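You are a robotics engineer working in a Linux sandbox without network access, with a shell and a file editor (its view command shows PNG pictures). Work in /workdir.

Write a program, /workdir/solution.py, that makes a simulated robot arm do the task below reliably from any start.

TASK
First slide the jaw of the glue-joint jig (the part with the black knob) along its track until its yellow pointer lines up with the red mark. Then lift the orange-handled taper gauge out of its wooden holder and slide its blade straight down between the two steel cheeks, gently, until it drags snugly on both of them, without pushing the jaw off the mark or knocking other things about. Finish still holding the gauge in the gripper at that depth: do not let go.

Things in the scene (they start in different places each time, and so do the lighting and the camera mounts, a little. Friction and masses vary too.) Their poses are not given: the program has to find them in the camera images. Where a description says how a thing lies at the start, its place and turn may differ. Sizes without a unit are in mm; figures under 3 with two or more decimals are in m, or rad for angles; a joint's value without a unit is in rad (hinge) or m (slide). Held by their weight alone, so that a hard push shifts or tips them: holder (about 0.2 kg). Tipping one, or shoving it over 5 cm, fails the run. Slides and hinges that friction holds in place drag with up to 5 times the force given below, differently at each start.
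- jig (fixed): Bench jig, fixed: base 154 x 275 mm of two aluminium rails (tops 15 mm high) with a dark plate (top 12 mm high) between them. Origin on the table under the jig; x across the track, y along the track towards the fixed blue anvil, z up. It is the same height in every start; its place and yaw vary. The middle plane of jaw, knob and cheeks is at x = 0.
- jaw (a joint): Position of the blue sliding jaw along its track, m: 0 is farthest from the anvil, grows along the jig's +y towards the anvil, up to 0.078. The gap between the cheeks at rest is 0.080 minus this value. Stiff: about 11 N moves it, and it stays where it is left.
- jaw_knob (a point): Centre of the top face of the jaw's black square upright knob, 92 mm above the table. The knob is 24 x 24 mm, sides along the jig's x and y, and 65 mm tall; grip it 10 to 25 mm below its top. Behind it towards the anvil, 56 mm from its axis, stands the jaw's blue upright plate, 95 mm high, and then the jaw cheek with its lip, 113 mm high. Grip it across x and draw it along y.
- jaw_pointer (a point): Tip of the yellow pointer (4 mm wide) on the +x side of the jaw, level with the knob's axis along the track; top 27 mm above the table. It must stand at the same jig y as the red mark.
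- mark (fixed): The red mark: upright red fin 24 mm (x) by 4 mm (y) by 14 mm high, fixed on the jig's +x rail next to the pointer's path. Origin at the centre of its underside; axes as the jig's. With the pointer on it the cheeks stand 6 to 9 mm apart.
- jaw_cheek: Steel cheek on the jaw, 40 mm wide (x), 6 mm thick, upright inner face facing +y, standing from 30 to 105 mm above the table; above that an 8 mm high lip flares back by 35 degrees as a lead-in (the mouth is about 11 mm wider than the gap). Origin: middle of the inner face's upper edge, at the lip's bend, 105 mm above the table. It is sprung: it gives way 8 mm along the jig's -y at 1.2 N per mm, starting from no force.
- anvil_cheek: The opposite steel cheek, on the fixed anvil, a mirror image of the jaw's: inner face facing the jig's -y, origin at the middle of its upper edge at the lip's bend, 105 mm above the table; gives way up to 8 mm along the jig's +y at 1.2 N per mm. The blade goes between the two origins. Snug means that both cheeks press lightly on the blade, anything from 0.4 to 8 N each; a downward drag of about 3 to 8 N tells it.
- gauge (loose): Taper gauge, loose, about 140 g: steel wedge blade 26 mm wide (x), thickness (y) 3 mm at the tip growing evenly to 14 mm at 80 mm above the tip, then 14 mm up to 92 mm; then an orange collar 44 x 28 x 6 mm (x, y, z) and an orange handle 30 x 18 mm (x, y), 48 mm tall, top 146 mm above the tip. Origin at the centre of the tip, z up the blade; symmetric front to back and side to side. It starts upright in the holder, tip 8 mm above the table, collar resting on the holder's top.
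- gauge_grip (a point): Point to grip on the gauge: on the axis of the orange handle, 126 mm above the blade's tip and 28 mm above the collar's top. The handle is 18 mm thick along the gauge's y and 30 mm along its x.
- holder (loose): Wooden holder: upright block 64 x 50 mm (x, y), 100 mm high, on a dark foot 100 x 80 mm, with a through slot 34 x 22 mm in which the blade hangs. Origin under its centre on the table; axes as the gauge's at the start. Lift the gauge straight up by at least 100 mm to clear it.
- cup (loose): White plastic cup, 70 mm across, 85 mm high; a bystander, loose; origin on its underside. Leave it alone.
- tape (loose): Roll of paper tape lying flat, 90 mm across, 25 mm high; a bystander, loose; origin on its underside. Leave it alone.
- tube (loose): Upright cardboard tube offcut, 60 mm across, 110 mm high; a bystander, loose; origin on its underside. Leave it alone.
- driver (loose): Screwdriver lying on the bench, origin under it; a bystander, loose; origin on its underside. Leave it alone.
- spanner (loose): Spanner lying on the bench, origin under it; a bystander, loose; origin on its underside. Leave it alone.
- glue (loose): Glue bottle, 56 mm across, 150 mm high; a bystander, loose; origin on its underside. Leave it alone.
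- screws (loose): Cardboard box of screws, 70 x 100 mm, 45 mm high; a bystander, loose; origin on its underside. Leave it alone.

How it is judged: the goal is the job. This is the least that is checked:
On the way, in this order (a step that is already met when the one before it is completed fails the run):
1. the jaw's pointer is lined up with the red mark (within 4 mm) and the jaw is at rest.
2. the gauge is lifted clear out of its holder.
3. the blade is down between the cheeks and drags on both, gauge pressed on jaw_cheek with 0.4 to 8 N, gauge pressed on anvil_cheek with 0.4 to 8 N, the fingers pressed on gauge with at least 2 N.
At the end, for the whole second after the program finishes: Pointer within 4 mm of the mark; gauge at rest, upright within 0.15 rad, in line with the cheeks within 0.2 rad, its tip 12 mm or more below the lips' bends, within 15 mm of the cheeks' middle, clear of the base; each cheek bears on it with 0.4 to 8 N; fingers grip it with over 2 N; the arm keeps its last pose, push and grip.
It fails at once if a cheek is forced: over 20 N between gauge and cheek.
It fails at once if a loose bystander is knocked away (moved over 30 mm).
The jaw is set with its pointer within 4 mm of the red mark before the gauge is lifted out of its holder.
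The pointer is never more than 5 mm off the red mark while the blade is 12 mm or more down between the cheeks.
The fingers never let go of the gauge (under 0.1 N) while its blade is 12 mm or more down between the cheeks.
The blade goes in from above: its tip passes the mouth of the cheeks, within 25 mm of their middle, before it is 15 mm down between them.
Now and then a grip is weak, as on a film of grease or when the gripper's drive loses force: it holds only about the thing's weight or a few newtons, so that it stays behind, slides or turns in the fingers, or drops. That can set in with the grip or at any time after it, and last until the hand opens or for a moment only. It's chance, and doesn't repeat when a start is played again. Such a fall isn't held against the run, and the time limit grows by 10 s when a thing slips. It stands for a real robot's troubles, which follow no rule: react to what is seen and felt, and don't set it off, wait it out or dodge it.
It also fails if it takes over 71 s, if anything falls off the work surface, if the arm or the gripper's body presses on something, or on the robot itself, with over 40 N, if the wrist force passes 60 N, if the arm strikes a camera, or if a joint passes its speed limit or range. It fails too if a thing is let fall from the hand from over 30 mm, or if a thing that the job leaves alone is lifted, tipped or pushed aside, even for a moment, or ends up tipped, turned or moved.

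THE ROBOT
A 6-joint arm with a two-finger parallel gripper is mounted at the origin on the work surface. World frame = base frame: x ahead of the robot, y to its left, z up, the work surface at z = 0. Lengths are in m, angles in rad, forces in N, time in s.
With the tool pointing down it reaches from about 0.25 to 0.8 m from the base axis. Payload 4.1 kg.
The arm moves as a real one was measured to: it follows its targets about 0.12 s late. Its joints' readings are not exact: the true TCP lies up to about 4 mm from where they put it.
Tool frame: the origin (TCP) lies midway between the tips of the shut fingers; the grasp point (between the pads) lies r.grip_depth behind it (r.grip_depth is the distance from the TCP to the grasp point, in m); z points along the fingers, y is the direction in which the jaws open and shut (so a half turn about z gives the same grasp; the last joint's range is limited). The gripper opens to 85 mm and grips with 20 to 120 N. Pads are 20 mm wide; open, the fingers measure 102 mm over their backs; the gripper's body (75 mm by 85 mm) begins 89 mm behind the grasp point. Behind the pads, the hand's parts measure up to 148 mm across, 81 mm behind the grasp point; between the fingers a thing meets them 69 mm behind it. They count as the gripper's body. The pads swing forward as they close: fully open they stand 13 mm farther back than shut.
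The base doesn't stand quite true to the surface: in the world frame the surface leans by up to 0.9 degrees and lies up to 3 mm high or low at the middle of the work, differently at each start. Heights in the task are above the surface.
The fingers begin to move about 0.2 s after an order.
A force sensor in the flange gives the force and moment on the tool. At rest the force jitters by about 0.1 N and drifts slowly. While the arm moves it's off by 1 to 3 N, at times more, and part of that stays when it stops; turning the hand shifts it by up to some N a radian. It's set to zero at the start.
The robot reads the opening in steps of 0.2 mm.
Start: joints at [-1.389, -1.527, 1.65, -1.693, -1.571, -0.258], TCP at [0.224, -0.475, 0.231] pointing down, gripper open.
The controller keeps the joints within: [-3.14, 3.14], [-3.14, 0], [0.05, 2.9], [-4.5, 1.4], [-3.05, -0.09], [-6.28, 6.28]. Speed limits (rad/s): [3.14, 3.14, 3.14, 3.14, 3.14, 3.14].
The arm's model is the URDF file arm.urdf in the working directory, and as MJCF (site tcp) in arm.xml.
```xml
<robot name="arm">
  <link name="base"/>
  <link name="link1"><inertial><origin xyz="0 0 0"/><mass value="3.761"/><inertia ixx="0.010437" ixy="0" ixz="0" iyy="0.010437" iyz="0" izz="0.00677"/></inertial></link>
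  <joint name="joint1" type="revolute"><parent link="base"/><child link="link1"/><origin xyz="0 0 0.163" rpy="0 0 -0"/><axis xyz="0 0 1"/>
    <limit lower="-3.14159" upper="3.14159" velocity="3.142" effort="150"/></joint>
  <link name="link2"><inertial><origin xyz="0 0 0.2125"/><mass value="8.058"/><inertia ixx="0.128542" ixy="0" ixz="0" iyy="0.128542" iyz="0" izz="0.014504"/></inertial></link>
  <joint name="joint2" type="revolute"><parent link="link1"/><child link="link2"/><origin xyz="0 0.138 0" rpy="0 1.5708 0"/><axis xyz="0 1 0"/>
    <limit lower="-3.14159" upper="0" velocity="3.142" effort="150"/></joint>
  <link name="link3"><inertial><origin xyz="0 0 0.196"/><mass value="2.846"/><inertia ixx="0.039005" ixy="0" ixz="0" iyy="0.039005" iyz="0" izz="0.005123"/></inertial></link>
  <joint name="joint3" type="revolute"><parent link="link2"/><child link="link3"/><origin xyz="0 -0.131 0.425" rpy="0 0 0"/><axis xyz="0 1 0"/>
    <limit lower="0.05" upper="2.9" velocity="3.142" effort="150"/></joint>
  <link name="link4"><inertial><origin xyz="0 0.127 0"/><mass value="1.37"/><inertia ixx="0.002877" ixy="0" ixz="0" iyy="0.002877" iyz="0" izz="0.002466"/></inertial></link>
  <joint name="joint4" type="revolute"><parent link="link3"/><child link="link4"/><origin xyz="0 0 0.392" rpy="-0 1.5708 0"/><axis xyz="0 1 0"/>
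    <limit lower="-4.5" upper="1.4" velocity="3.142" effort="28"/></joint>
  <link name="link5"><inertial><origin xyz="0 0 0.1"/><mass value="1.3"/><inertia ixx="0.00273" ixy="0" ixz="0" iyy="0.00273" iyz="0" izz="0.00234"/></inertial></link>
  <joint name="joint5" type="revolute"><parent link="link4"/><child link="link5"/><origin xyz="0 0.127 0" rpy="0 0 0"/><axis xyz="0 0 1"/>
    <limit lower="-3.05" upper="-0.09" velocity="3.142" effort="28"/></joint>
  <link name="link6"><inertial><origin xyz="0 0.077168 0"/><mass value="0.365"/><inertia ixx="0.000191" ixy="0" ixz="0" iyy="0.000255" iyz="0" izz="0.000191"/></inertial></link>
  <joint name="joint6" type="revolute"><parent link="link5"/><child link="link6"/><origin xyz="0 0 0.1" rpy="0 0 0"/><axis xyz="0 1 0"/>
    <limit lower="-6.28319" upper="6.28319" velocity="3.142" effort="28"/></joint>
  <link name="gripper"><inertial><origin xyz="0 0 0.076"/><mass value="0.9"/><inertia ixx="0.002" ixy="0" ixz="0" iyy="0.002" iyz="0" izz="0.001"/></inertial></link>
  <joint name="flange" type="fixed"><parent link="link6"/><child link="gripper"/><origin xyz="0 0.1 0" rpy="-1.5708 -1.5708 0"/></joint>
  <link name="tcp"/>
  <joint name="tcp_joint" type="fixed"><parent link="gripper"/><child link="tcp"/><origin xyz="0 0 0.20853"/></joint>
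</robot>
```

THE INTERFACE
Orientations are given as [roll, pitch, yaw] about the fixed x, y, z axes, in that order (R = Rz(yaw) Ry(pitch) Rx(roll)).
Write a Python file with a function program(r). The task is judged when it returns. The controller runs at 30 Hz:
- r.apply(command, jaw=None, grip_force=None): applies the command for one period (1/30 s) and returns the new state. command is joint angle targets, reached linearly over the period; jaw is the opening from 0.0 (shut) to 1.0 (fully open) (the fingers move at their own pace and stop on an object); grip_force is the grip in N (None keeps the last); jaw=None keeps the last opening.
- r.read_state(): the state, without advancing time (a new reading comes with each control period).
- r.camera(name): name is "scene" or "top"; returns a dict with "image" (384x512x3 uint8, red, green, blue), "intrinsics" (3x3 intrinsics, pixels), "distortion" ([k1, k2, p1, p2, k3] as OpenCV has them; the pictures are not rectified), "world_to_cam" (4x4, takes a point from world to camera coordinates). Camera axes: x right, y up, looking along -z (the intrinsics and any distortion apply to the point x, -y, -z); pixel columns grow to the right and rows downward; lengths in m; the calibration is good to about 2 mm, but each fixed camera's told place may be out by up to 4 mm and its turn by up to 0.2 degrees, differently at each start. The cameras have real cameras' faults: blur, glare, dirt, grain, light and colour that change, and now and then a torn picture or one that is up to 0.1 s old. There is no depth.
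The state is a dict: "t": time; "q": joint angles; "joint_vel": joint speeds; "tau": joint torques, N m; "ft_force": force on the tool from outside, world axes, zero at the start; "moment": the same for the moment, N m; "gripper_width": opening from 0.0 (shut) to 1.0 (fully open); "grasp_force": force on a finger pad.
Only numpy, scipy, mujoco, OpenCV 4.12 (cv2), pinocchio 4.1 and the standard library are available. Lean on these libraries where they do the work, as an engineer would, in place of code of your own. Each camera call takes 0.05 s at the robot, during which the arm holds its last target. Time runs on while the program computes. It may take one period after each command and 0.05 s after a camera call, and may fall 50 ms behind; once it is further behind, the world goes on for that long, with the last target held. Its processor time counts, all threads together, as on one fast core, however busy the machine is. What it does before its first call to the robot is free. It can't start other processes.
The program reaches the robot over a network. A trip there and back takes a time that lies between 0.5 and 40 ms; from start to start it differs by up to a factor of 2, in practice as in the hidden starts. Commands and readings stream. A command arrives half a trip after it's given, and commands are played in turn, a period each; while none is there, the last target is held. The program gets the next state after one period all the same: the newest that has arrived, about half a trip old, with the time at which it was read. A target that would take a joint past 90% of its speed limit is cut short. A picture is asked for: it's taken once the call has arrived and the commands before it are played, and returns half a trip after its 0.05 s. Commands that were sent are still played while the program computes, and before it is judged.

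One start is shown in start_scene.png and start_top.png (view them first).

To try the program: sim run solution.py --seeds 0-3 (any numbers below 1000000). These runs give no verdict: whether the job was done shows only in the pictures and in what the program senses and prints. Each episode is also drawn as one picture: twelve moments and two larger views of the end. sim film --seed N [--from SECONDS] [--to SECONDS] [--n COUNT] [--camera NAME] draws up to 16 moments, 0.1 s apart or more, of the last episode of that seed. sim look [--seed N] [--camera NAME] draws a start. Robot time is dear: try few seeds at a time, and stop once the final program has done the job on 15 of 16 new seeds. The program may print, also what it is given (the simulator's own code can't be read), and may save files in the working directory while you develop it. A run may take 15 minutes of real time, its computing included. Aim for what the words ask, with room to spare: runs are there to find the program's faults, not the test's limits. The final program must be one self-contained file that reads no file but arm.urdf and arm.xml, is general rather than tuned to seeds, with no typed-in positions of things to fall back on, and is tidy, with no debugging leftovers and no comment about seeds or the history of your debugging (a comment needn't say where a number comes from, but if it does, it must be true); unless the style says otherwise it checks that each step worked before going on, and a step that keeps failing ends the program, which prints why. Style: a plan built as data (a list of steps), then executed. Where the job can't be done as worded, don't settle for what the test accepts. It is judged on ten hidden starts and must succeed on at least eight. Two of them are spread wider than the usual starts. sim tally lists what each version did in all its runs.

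```bash
cd /workdir; ls -la; cat arm.xml; sim --help; nproc
```

View /workdir/start_scene.png

View /workdir/start_top.png

```text
total 496
drwxr-xr-x  3 agent agent   4096 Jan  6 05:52 .
drwxr-xr-x 23 root  root    4096 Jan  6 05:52 ..
-rw-r--r--  1 agent agent   2854 Jan  1  1970 arm.urdf
-rw-r--r--  1 agent agent   1909 Jan  1  1970 arm.xml
drwxr-xr-x  2 agent agent   4096 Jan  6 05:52 pics
-rw-r--r--  1 agent agent 288242 Jan  1  1970 start_scene.png
-rw-r--r--  1 agent agent 194601 Jan  1  1970 start_top.png
<mujoco model="arm">
  <compiler angle="radian" eulerseq="XYZ"/>
  <worldbody>
    <body name="link1" pos="0 0 0.163" euler="0 0 -0">
      <joint name="joint1" axis="0 0 1" range="-3.14159 3.14159" armature="2.92"/>
      <inertial pos="0 0 0" mass="3.761" fullinertia="0.010437 0.010437 0.00677 0 0 0"/>
      <body name="link2" pos="0 0.138 0" euler="0 1.5708 0">
        <joint name="joint2" axis="0 1 0" range="-3.14159 0" armature="2.92"/>
        <inertial pos="0 0 0.2125" mass="8.058" fullinertia="0.128542 0.128542 0.014504 0 0 0"/>
        <body name="link3" pos="0 -0.131 0.425" euler="0 0 0">
          <joint name="joint3" axis="0 1 0" range="0.05 2.9" armature="2.59"/>
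          <inertial pos="0 0 0.196" mass="2.846" fullinertia="0.039005 0.039005 0.005123 0 0 0"/>
          <body name="link4" pos="0 0 0.392" euler="-0 1.5708 0">
            <joint name="joint4" axis="0 1 0" range="-4.5 1.4" armature="0.303"/>
            <inertial pos="0 0.127 0" mass="1.37" fullinertia="0.002877 0.002877 0.002466 0 0 0"/>
            <body name="link5" pos="0 0.127 0" euler="0 0 0">
              <joint name="joint5" axis="0 0 1" range="-3.05 -0.09" armature="0.298"/>
              <inertial pos="0 0 0.1" mass="1.3" fullinertia="0.00273 0.00273 0.00234 0 0 0"/>
              <body name="link6" pos="0 0 0.1" euler="0 0 0">
                <joint name="joint6" axis="0 1 0" range="-6.28319 6.28319" armature="0.292"/>
                <inertial pos="0 0.077168 0" mass="0.365" fullinertia="0.000191 0.000255 0.000191 0 0 0"/>
                <body name="gripper" pos="0 0.1 0" euler="-1.5708 -1.5708 0">
                  <inertial pos="0 0 0.076" mass="0.9" diaginertia="0.002 0.002 0.001"/>
                  <site name="tcp" pos="0 0 0.20853"/>
                </body>
              </body>
            </body>
          </body>
        </body>
      </body>
    </body>
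  </worldbody>
</mujoco>usage: sim [-h] {run,look,film,tally} ...

positional arguments:
  {run,look,film,tally}

options:
  -h, --help            show this help message and exit
4
```

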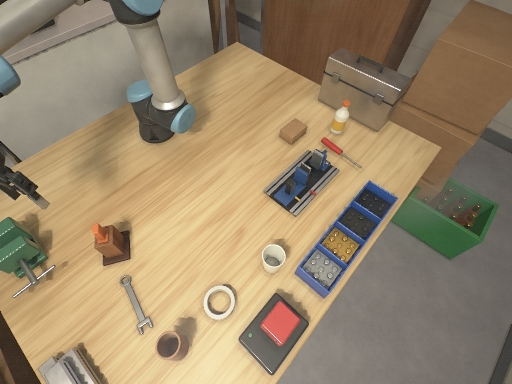

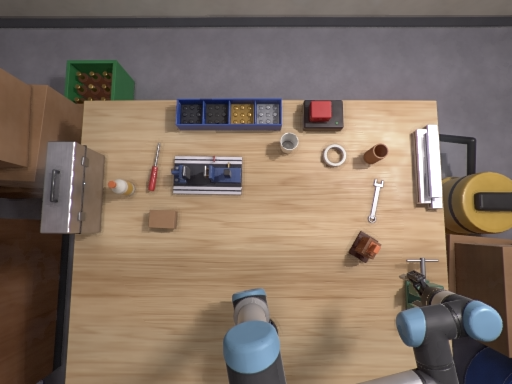

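```bash
cd /workdir; sim run --help; sim look --help; sim film --help; sim tally --help; ls pics; python -c "
import cv2
for n,(x,y) in (('scene',(300,180)),('top',(208,175))):
    im=cv2.imread(f'start_{n}.png'); print(im.shape)
    cv2.imwrite(f'/tmp/z_{n}.png',cv2.resize(im[y-45:y+45,x-55:x+55],None,fx=9,fy=9,interpolation=cv2.INTER_CUBIC))
"
```

View /tmp/z_scene.png

View /tmp/z_top.png

```text
usage: sim run [-h] [--seeds SEEDS] [--film] program

positional arguments:
  program

options:
  -h, --help     show this help message and exit
  --seeds SEEDS
  --film
usage: sim look [-h] [--seed SEED] [--camera CAMERA]

options:
  -h, --help       show this help message and exit
  --seed SEED
  --camera CAMERA
usage: sim film [-h] [--seed SEED] [--from START] [--to STOP] [--n N]
                [--camera CAMERA]

options:
  -h, --help       show this help message and exit
  --seed SEED
  --from START
  --to STOP
  --n N
  --camera CAMERA
usage: sim tally [-h] [program]

positional arguments:
  program

options:
  -h, --help  show this help message and exit
(384, 512, 3)
(384, 512, 3)
```

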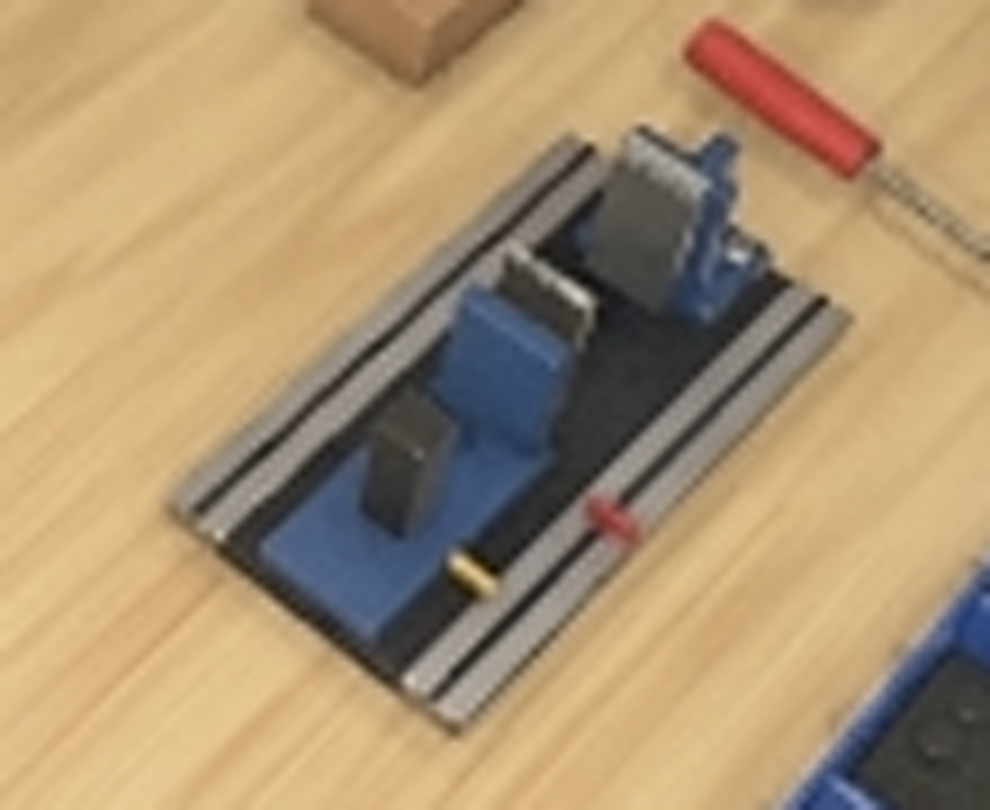

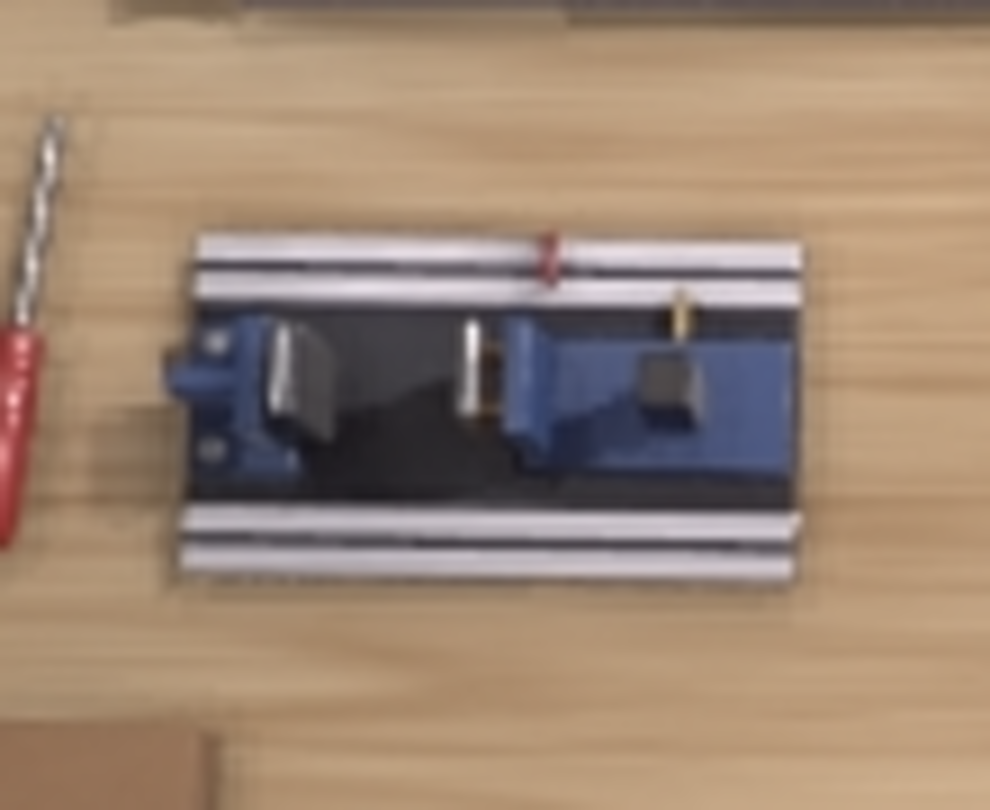

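```bash
cd /workdir; mkdir -p dev data; sim look --seed 1; sim look --seed 1 --camera top; ls pics; cat > dev/cap.py <<'E'
import numpy as np, pickle, time, os
def program(r):
    print([a for a in dir(r) if not a.startswith('_')], r.grip_depth)
    s=r.read_state(); 
    out={'scene':[], 'top':[], 's':s}
    for i in range(6):
        for n in ('scene','top'):
            out[n].append(r.camera(n))
    print(r.read_state()['t'])
    k=len([f for f in os.listdir('data') if f.startswith('cap')])
    import hashlib
    h=hashlib.md5(out['top'][0]['world_to_cam'].tobytes()).hexdigest()[:6]
    pickle.dump(out,open(f'data/cap_{h}.pkl','wb'))
    print(h)
E
sim run dev/cap.py --seeds 0-1; ls data pics
```

```text
picture: /workdir/pics/look_1.png
picture: /workdir/pics/look_2.png
look_1.png
look_2.png
seed 0: ran (2.26 s)
  peaks (forces smoothed over 0.04 s; joint_speed as a share of its limit): {'wrist_N': 0.02, 'joint_speed': 0.0}
  printed:
    ['MotionError', 'apply', 'camera', 'grip_depth', 'read_state'] 0.0188
    0.9417
    5fdcd8
seed 1: ran (2.23 s)
  peaks (forces smoothed over 0.04 s; joint_speed as a share of its limit): {'wrist_N': 0.02, 'joint_speed': 0.0}
  printed:
    ['MotionError', 'apply', 'camera', 'grip_depth', 'read_state'] 0.0188
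    0.9167
    d2f965
2 run
data:
cap_5fdcd8.pkl
cap_d2f965.pkl

pics:
look_1.png
look_2.png
```

```bash
cd /workdir; sed -i "s/^    print(\[a for.*$//" dev/cap.py; sim run dev/cap.py --seeds 2-23 | tee /tmp/cap.log | grep -E "^seed|^    [0-9a-f]{6}$" | paste - - ; ls pics
```

```text
seed 2: ran (2.38 s)	    30f042
seed 3: ran (2.29 s)	    70e78c
seed 4: ran (2.23 s)	    d7edd3
seed 5: ran (2.3 s)	    e0d521
seed 6: ran (2.28 s)	    a52dcc
seed 7: ran (2.23 s)	    1a77dd
seed 8: ran (2.38 s)	    c8a350
seed 9: ran (2.38 s)	    af7997
seed 10: ran (2.32 s)	    185842
seed 11: ran (2.27 s)	    0f6247
seed 12: ran (2.33 s)	    ffe77e
seed 13: ran (2.22 s)	    8782d1
seed 14: ran (2.28 s)	    d6f3f8
seed 15: ran (2.22 s)	    c35ec5
seed 16: ran (2.2 s)	    a2ad74
seed 17: ran (2.37 s)	    a57268
seed 18: ran (2.25 s)	    dfd133
seed 19: ran (2.36 s)	    84fd82
seed 20: ran (2.22 s)	    ce869a
seed 21: ran (2.38 s)	    3adcb3
seed 22: ran (2.33 s)	    527f93
seed 23: ran (2.38 s)	    afadbc
look_1.png
look_2.png
```

```bash
cd /workdir; mv data/cap_5fdcd8.pkl data/s0.pkl; mv data/cap_d2f965.pkl data/s1.pkl; grep -E "^seed|^    [0-9a-f]{6}$" /tmp/cap.log | paste - - | while read a n b c d h; do mv data/cap_$h.pkl data/s${n%:}.pkl; done; ls data
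python -c "
import pickle,cv2,numpy as np
np.set_printoptions(precision=4,suppress=True)
D=[pickle.load(open(f'data/s{i}.pkl','rb')) for i in range(24)]
for d in D[:3]:
  for n in ('scene','top'):
    c=d[n][0]; print(n,c.keys()); print(c['intrinsics'],c['distortion'],np.linalg.inv(c['world_to_cam']),sep='\n')
print(D[0]['s'])
for n in ('scene','top'):
  for k in range(2):
    ims=[d[n][0]['image'][:,:,::-1] for d in D[12*k:12*k+12]]
    cv2.imwrite(f'/tmp/m_{n}{k}.png',np.vstack([np.hstack(ims[i:i+4]) for i in (0,4,8)]))
"
```

View /tmp/m_top0.png

View /tmp/m_scene0.png

View /tmp/m_top1.png

```text
s0.pkl
s1.pkl
s10.pkl
s11.pkl
s12.pkl
s13.pkl
s14.pkl
s15.pkl
s16.pkl
s17.pkl
s18.pkl
s19.pkl
s2.pkl
s20.pkl
s21.pkl
s22.pkl
s23.pkl
s3.pkl
s4.pkl
s5.pkl
s6.pkl
s7.pkl
s8.pkl
s9.pkl
scene dict_keys(['image', 'intrinsics', 'distortion', 'world_to_cam'])
[[270.992   0.    253.124]
 [  0.    270.256 185.908]
 [  0.      0.      1.   ]]
[ 0.057 -0.05   0.     0.     0.   ]
[[ 0.7227 -0.5787  0.3779  0.8809]
 [ 0.6911  0.6    -0.403  -0.3637]
 [ 0.0064  0.5524  0.8336  0.8761]
 [ 0.      0.      0.      1.    ]]
top dict_keys(['image', 'intrinsics', 'distortion', 'world_to_cam'])
[[313.264   0.    255.836]
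 [  0.    312.904 190.708]
 [  0.      0.      1.   ]]
[-0.0539  0.0591 -0.0008  0.0007 -0.0192]
[[-0.0059  0.9928 -0.12    0.4026]
 [-1.     -0.0066 -0.0054 -0.0078]
 [-0.0062  0.1199  0.9928  1.2376]
 [ 0.      0.      0.      1.    ]]
scene dict_keys(['image', 'intrinsics', 'distortion', 'world_to_cam'])
[[270.992   0.    253.124]
 [  0.    270.256 185.908]
 [  0.      0.      1.   ]]
[ 0.057 -0.05   0.     0.     0.   ]
[[ 0.744  -0.538   0.3962  0.893 ]
 [ 0.6681  0.6028 -0.4361 -0.3777]
 [-0.0042  0.5892  0.808   0.836 ]
 [ 0.      0.      0.      1.    ]]
top dict_keys(['image', 'intrinsics', 'distortion', 'world_to_cam'])
[[313.264   0.    255.836]
 [  0.    312.904 190.708]
 [  0.      0.      1.   ]]
[-0.0539  0.0591 -0.0008  0.0007 -0.0192]
[[-0.0201  0.9929 -0.1169  0.4029]
 [-0.9998 -0.0201  0.0014  0.0134]
 [-0.0009  0.1169  0.9931  1.2592]
 [ 0.      0.      0.      1.    ]]
scene dict_keys(['image', 'intrinsics', 'distortion', 'world_to_cam'])
[[270.992   0.    253.124]
 [  0.    270.256 185.908]
 [  0.      0.      1.   ]]
[ 0.057 -0.05   0.     0.     0.   ]
[[ 0.7141 -0.5834  0.3869  0.8983]
 [ 0.7     0.5983 -0.3899 -0.3608]
 [-0.004   0.5493  0.8356  0.861 ]
 [ 0.      0.      0.      1.    ]]
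top dict_keys(['image', 'intrinsics', 'distortion', 'world_to_cam'])
[[313.264   0.    255.836]
 [  0.    312.904 190.708]
 [  0.      0.      1.   ]]
[-0.0539  0.0591 -0.0008  0.0007 -0.0192]
[[ 0.0148  0.9919 -0.1265  0.3936]
 [-0.9997  0.0168  0.0148  0.0171]
 [ 0.0168  0.1262  0.9919  1.2599]
 [ 0.      0.      0.      1.    ]]
{'t': 0.0, 'q': array([-1.3891, -1.5271,  1.6496, -1.6932, -1.5708, -0.2581]), 'joint_vel': array([ 0.0013, -0.0013, -0.0037, -0.0005, -0.003 ,  0.0002]), 'tau': array([ -0.1082, -24.5939, -22.9921,  -2.603 ,  -0.0204,   0.0245]), 'ft_force': array([0., 0., 0.]), 'moment': array([-0.    , -0.0006,  0.0004]), 'grasp_force': 0.0, 'gripper_width': 1.0004683840749415}
```

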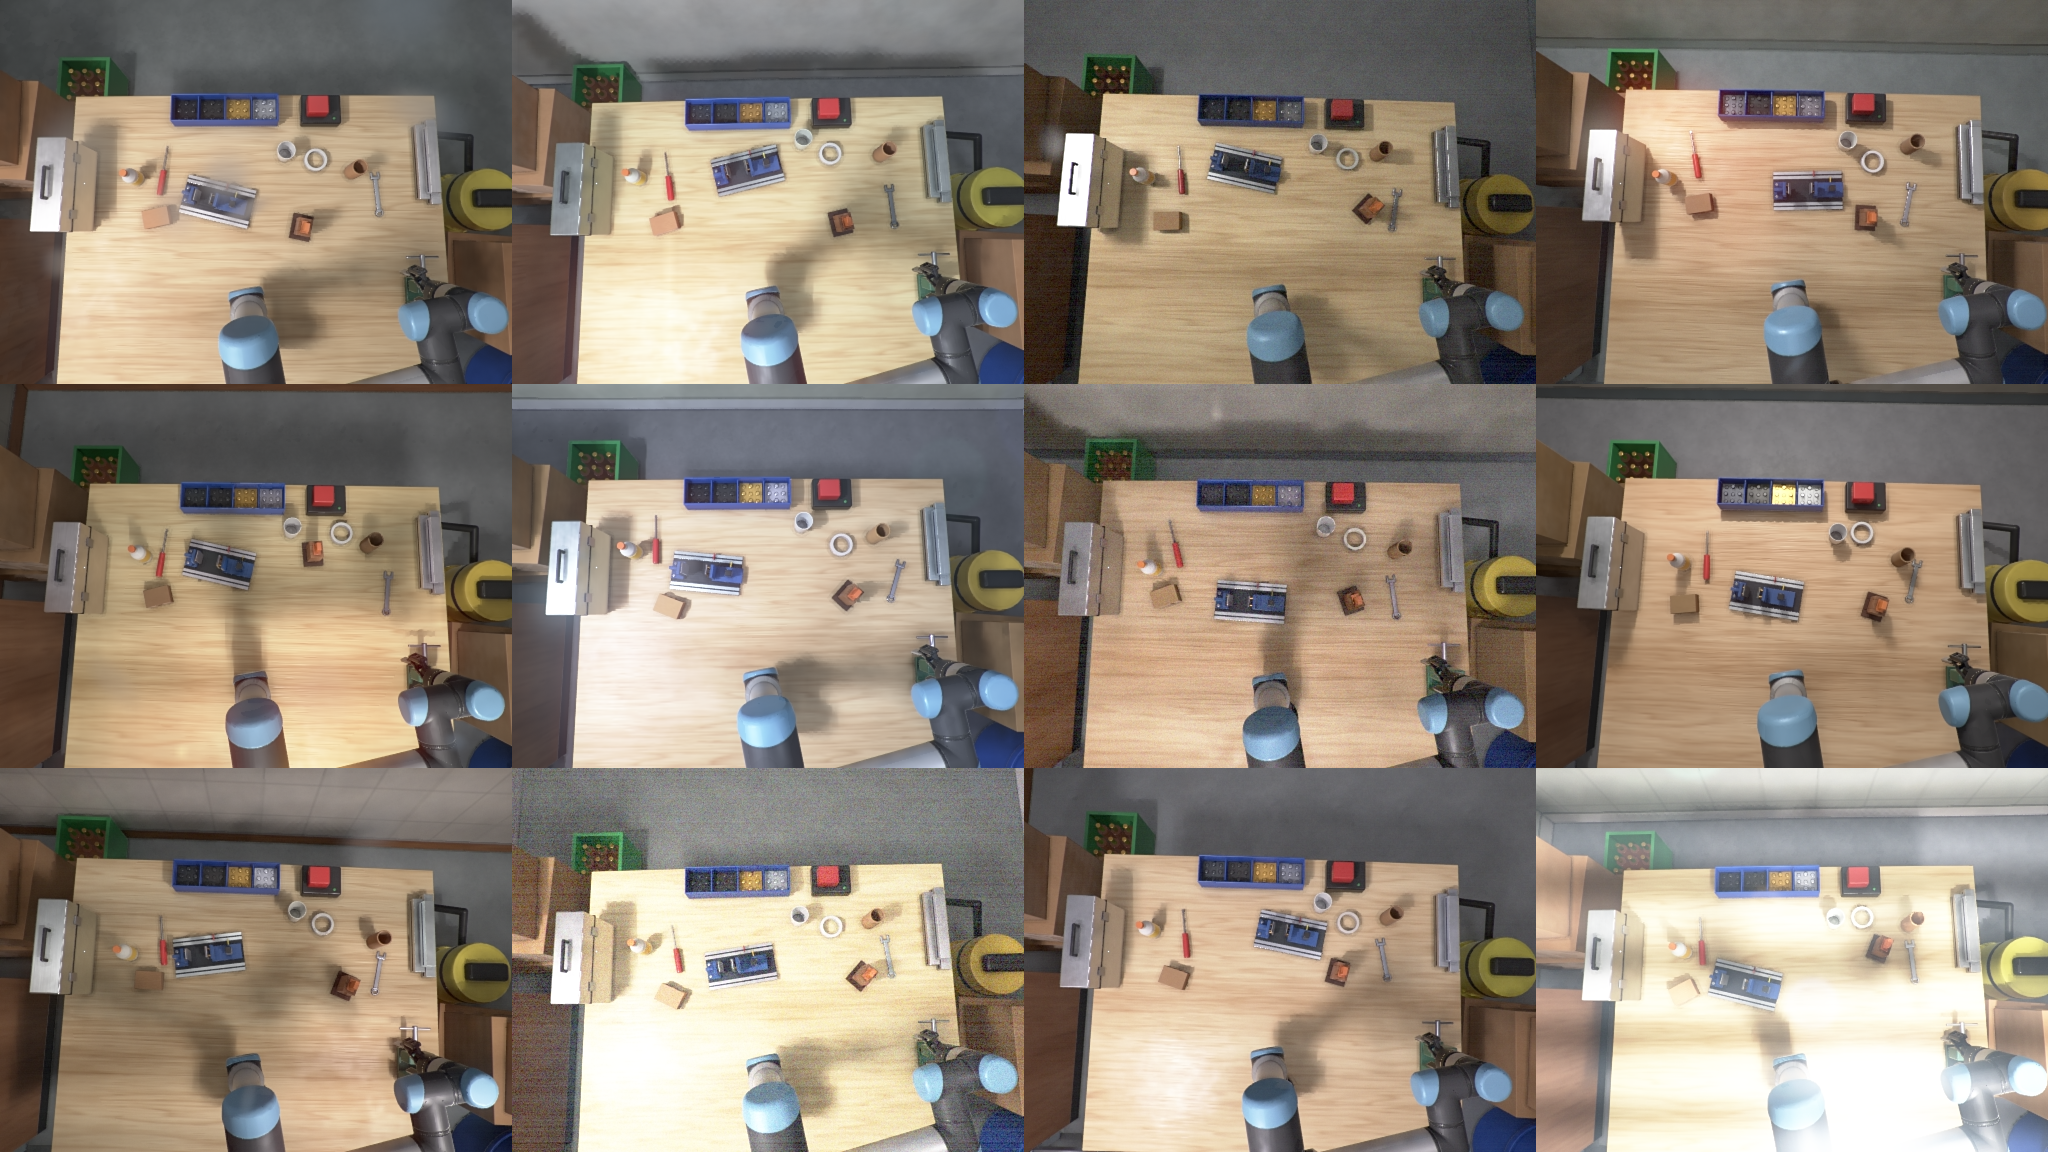

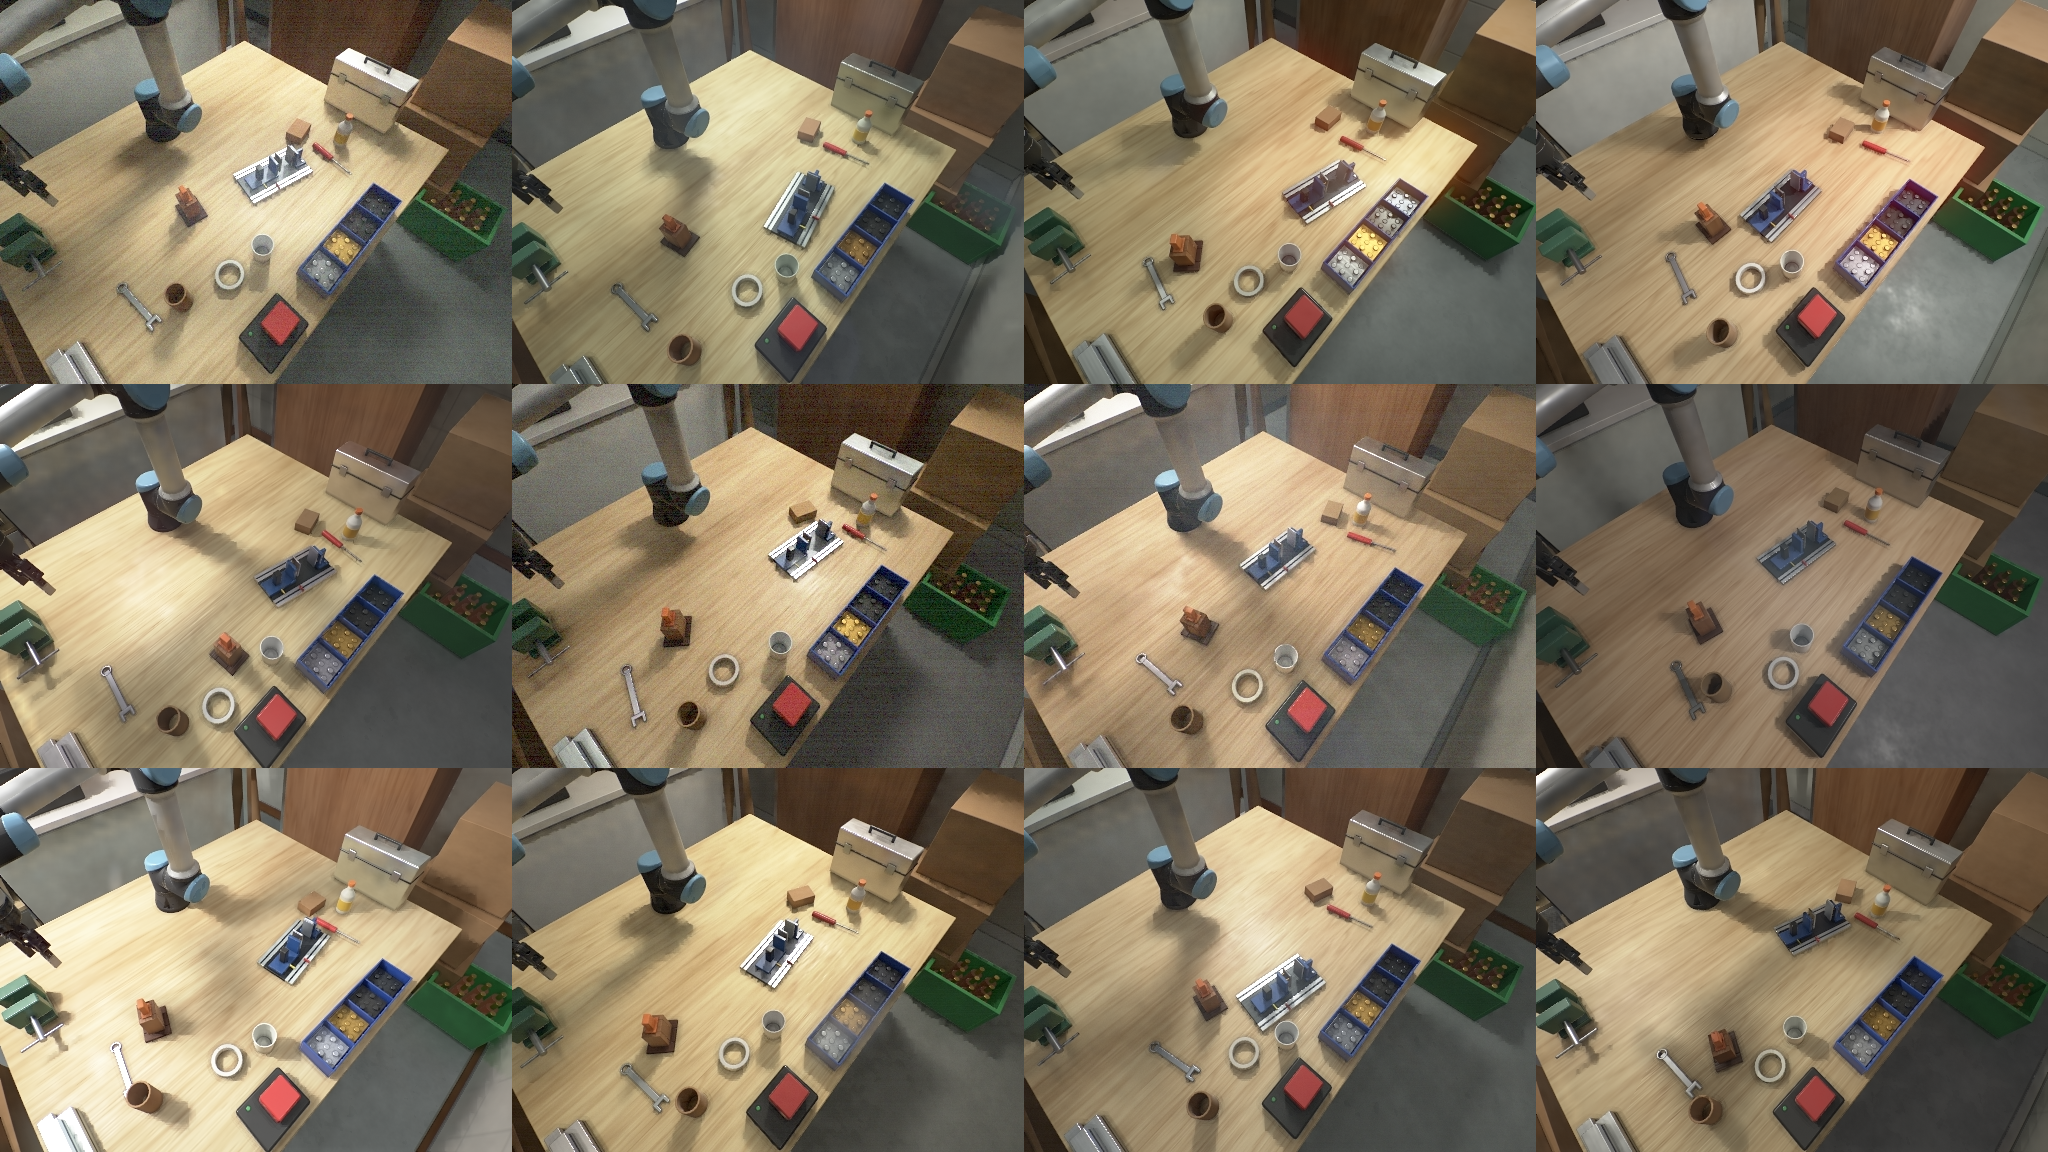

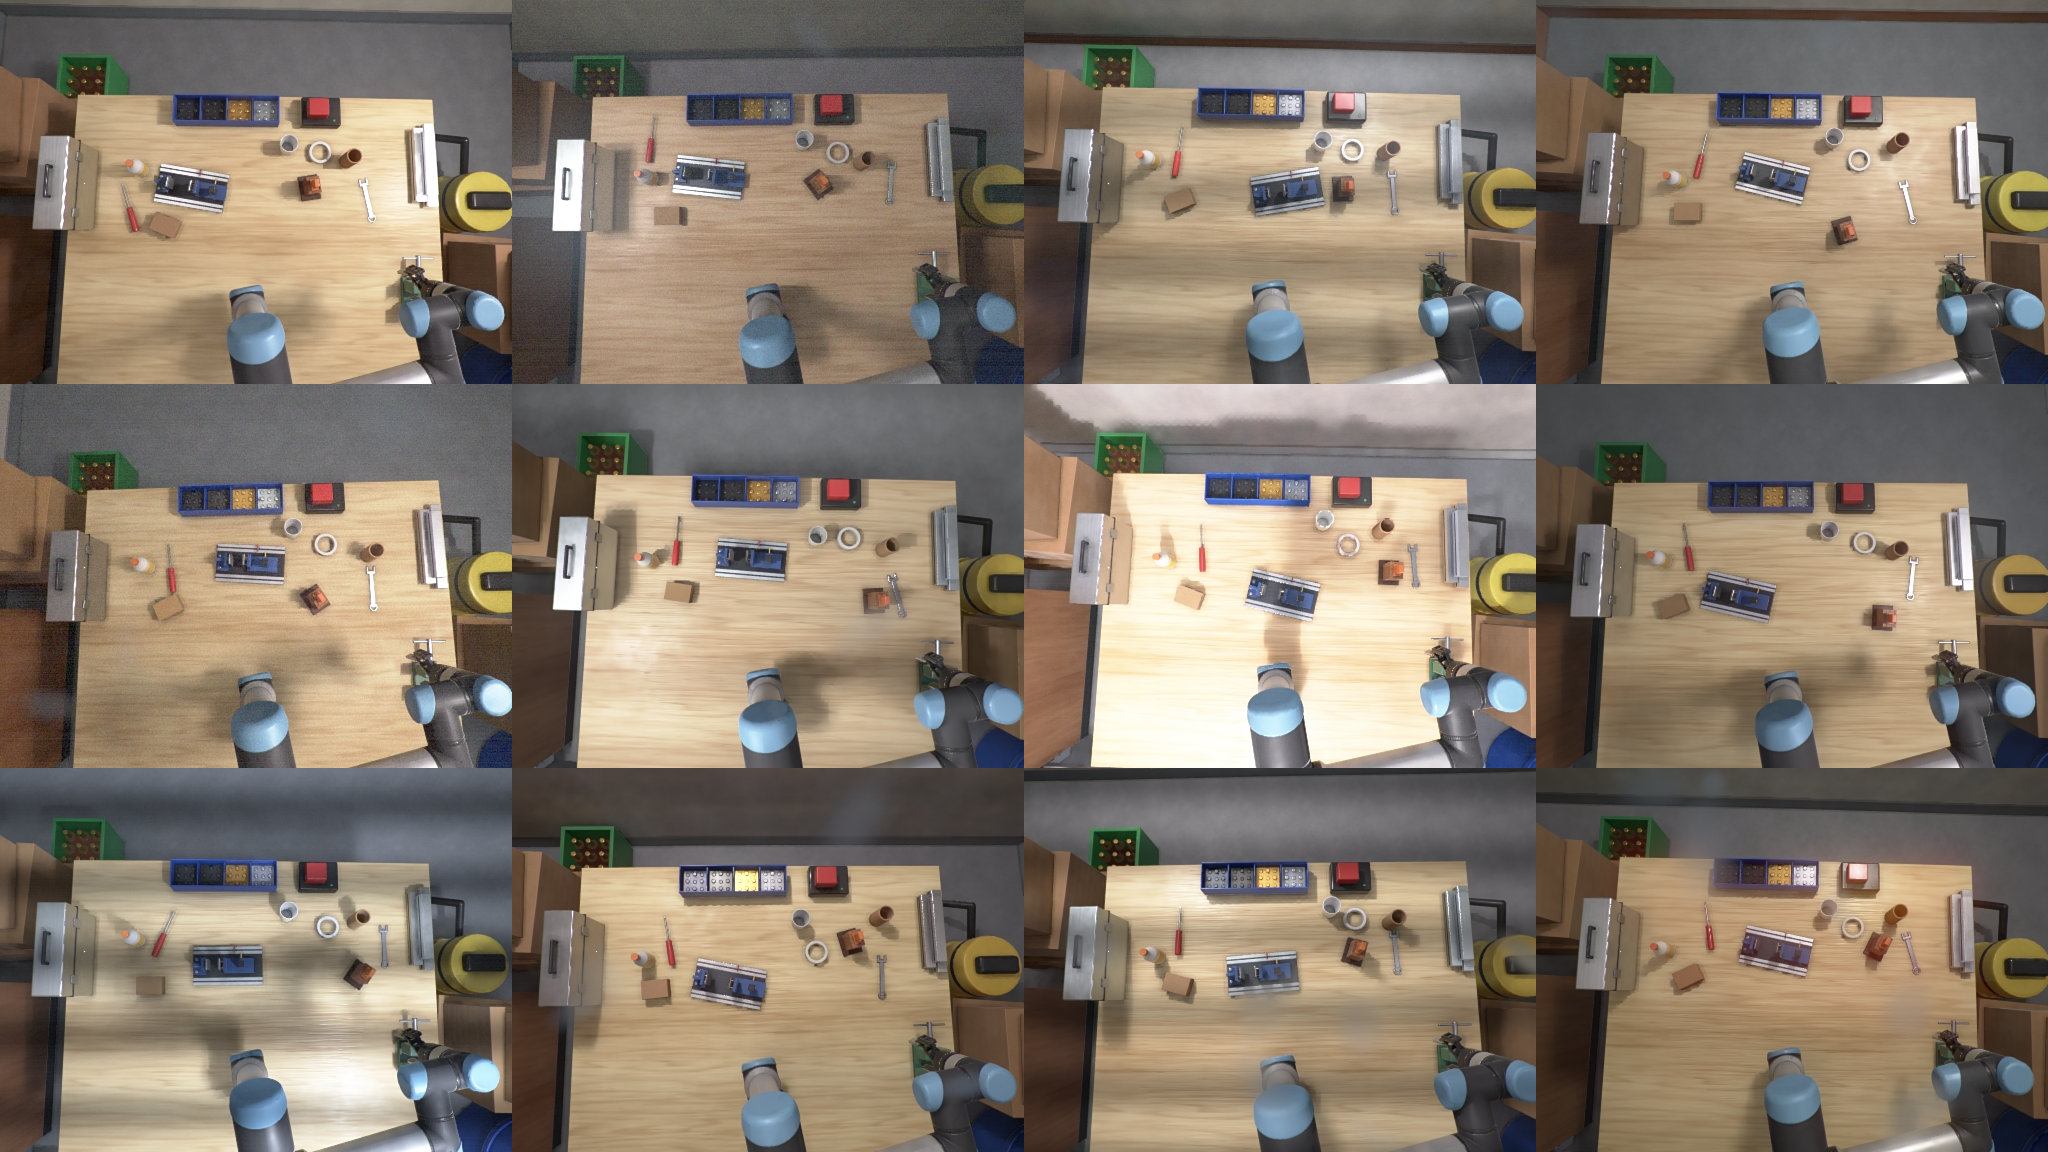

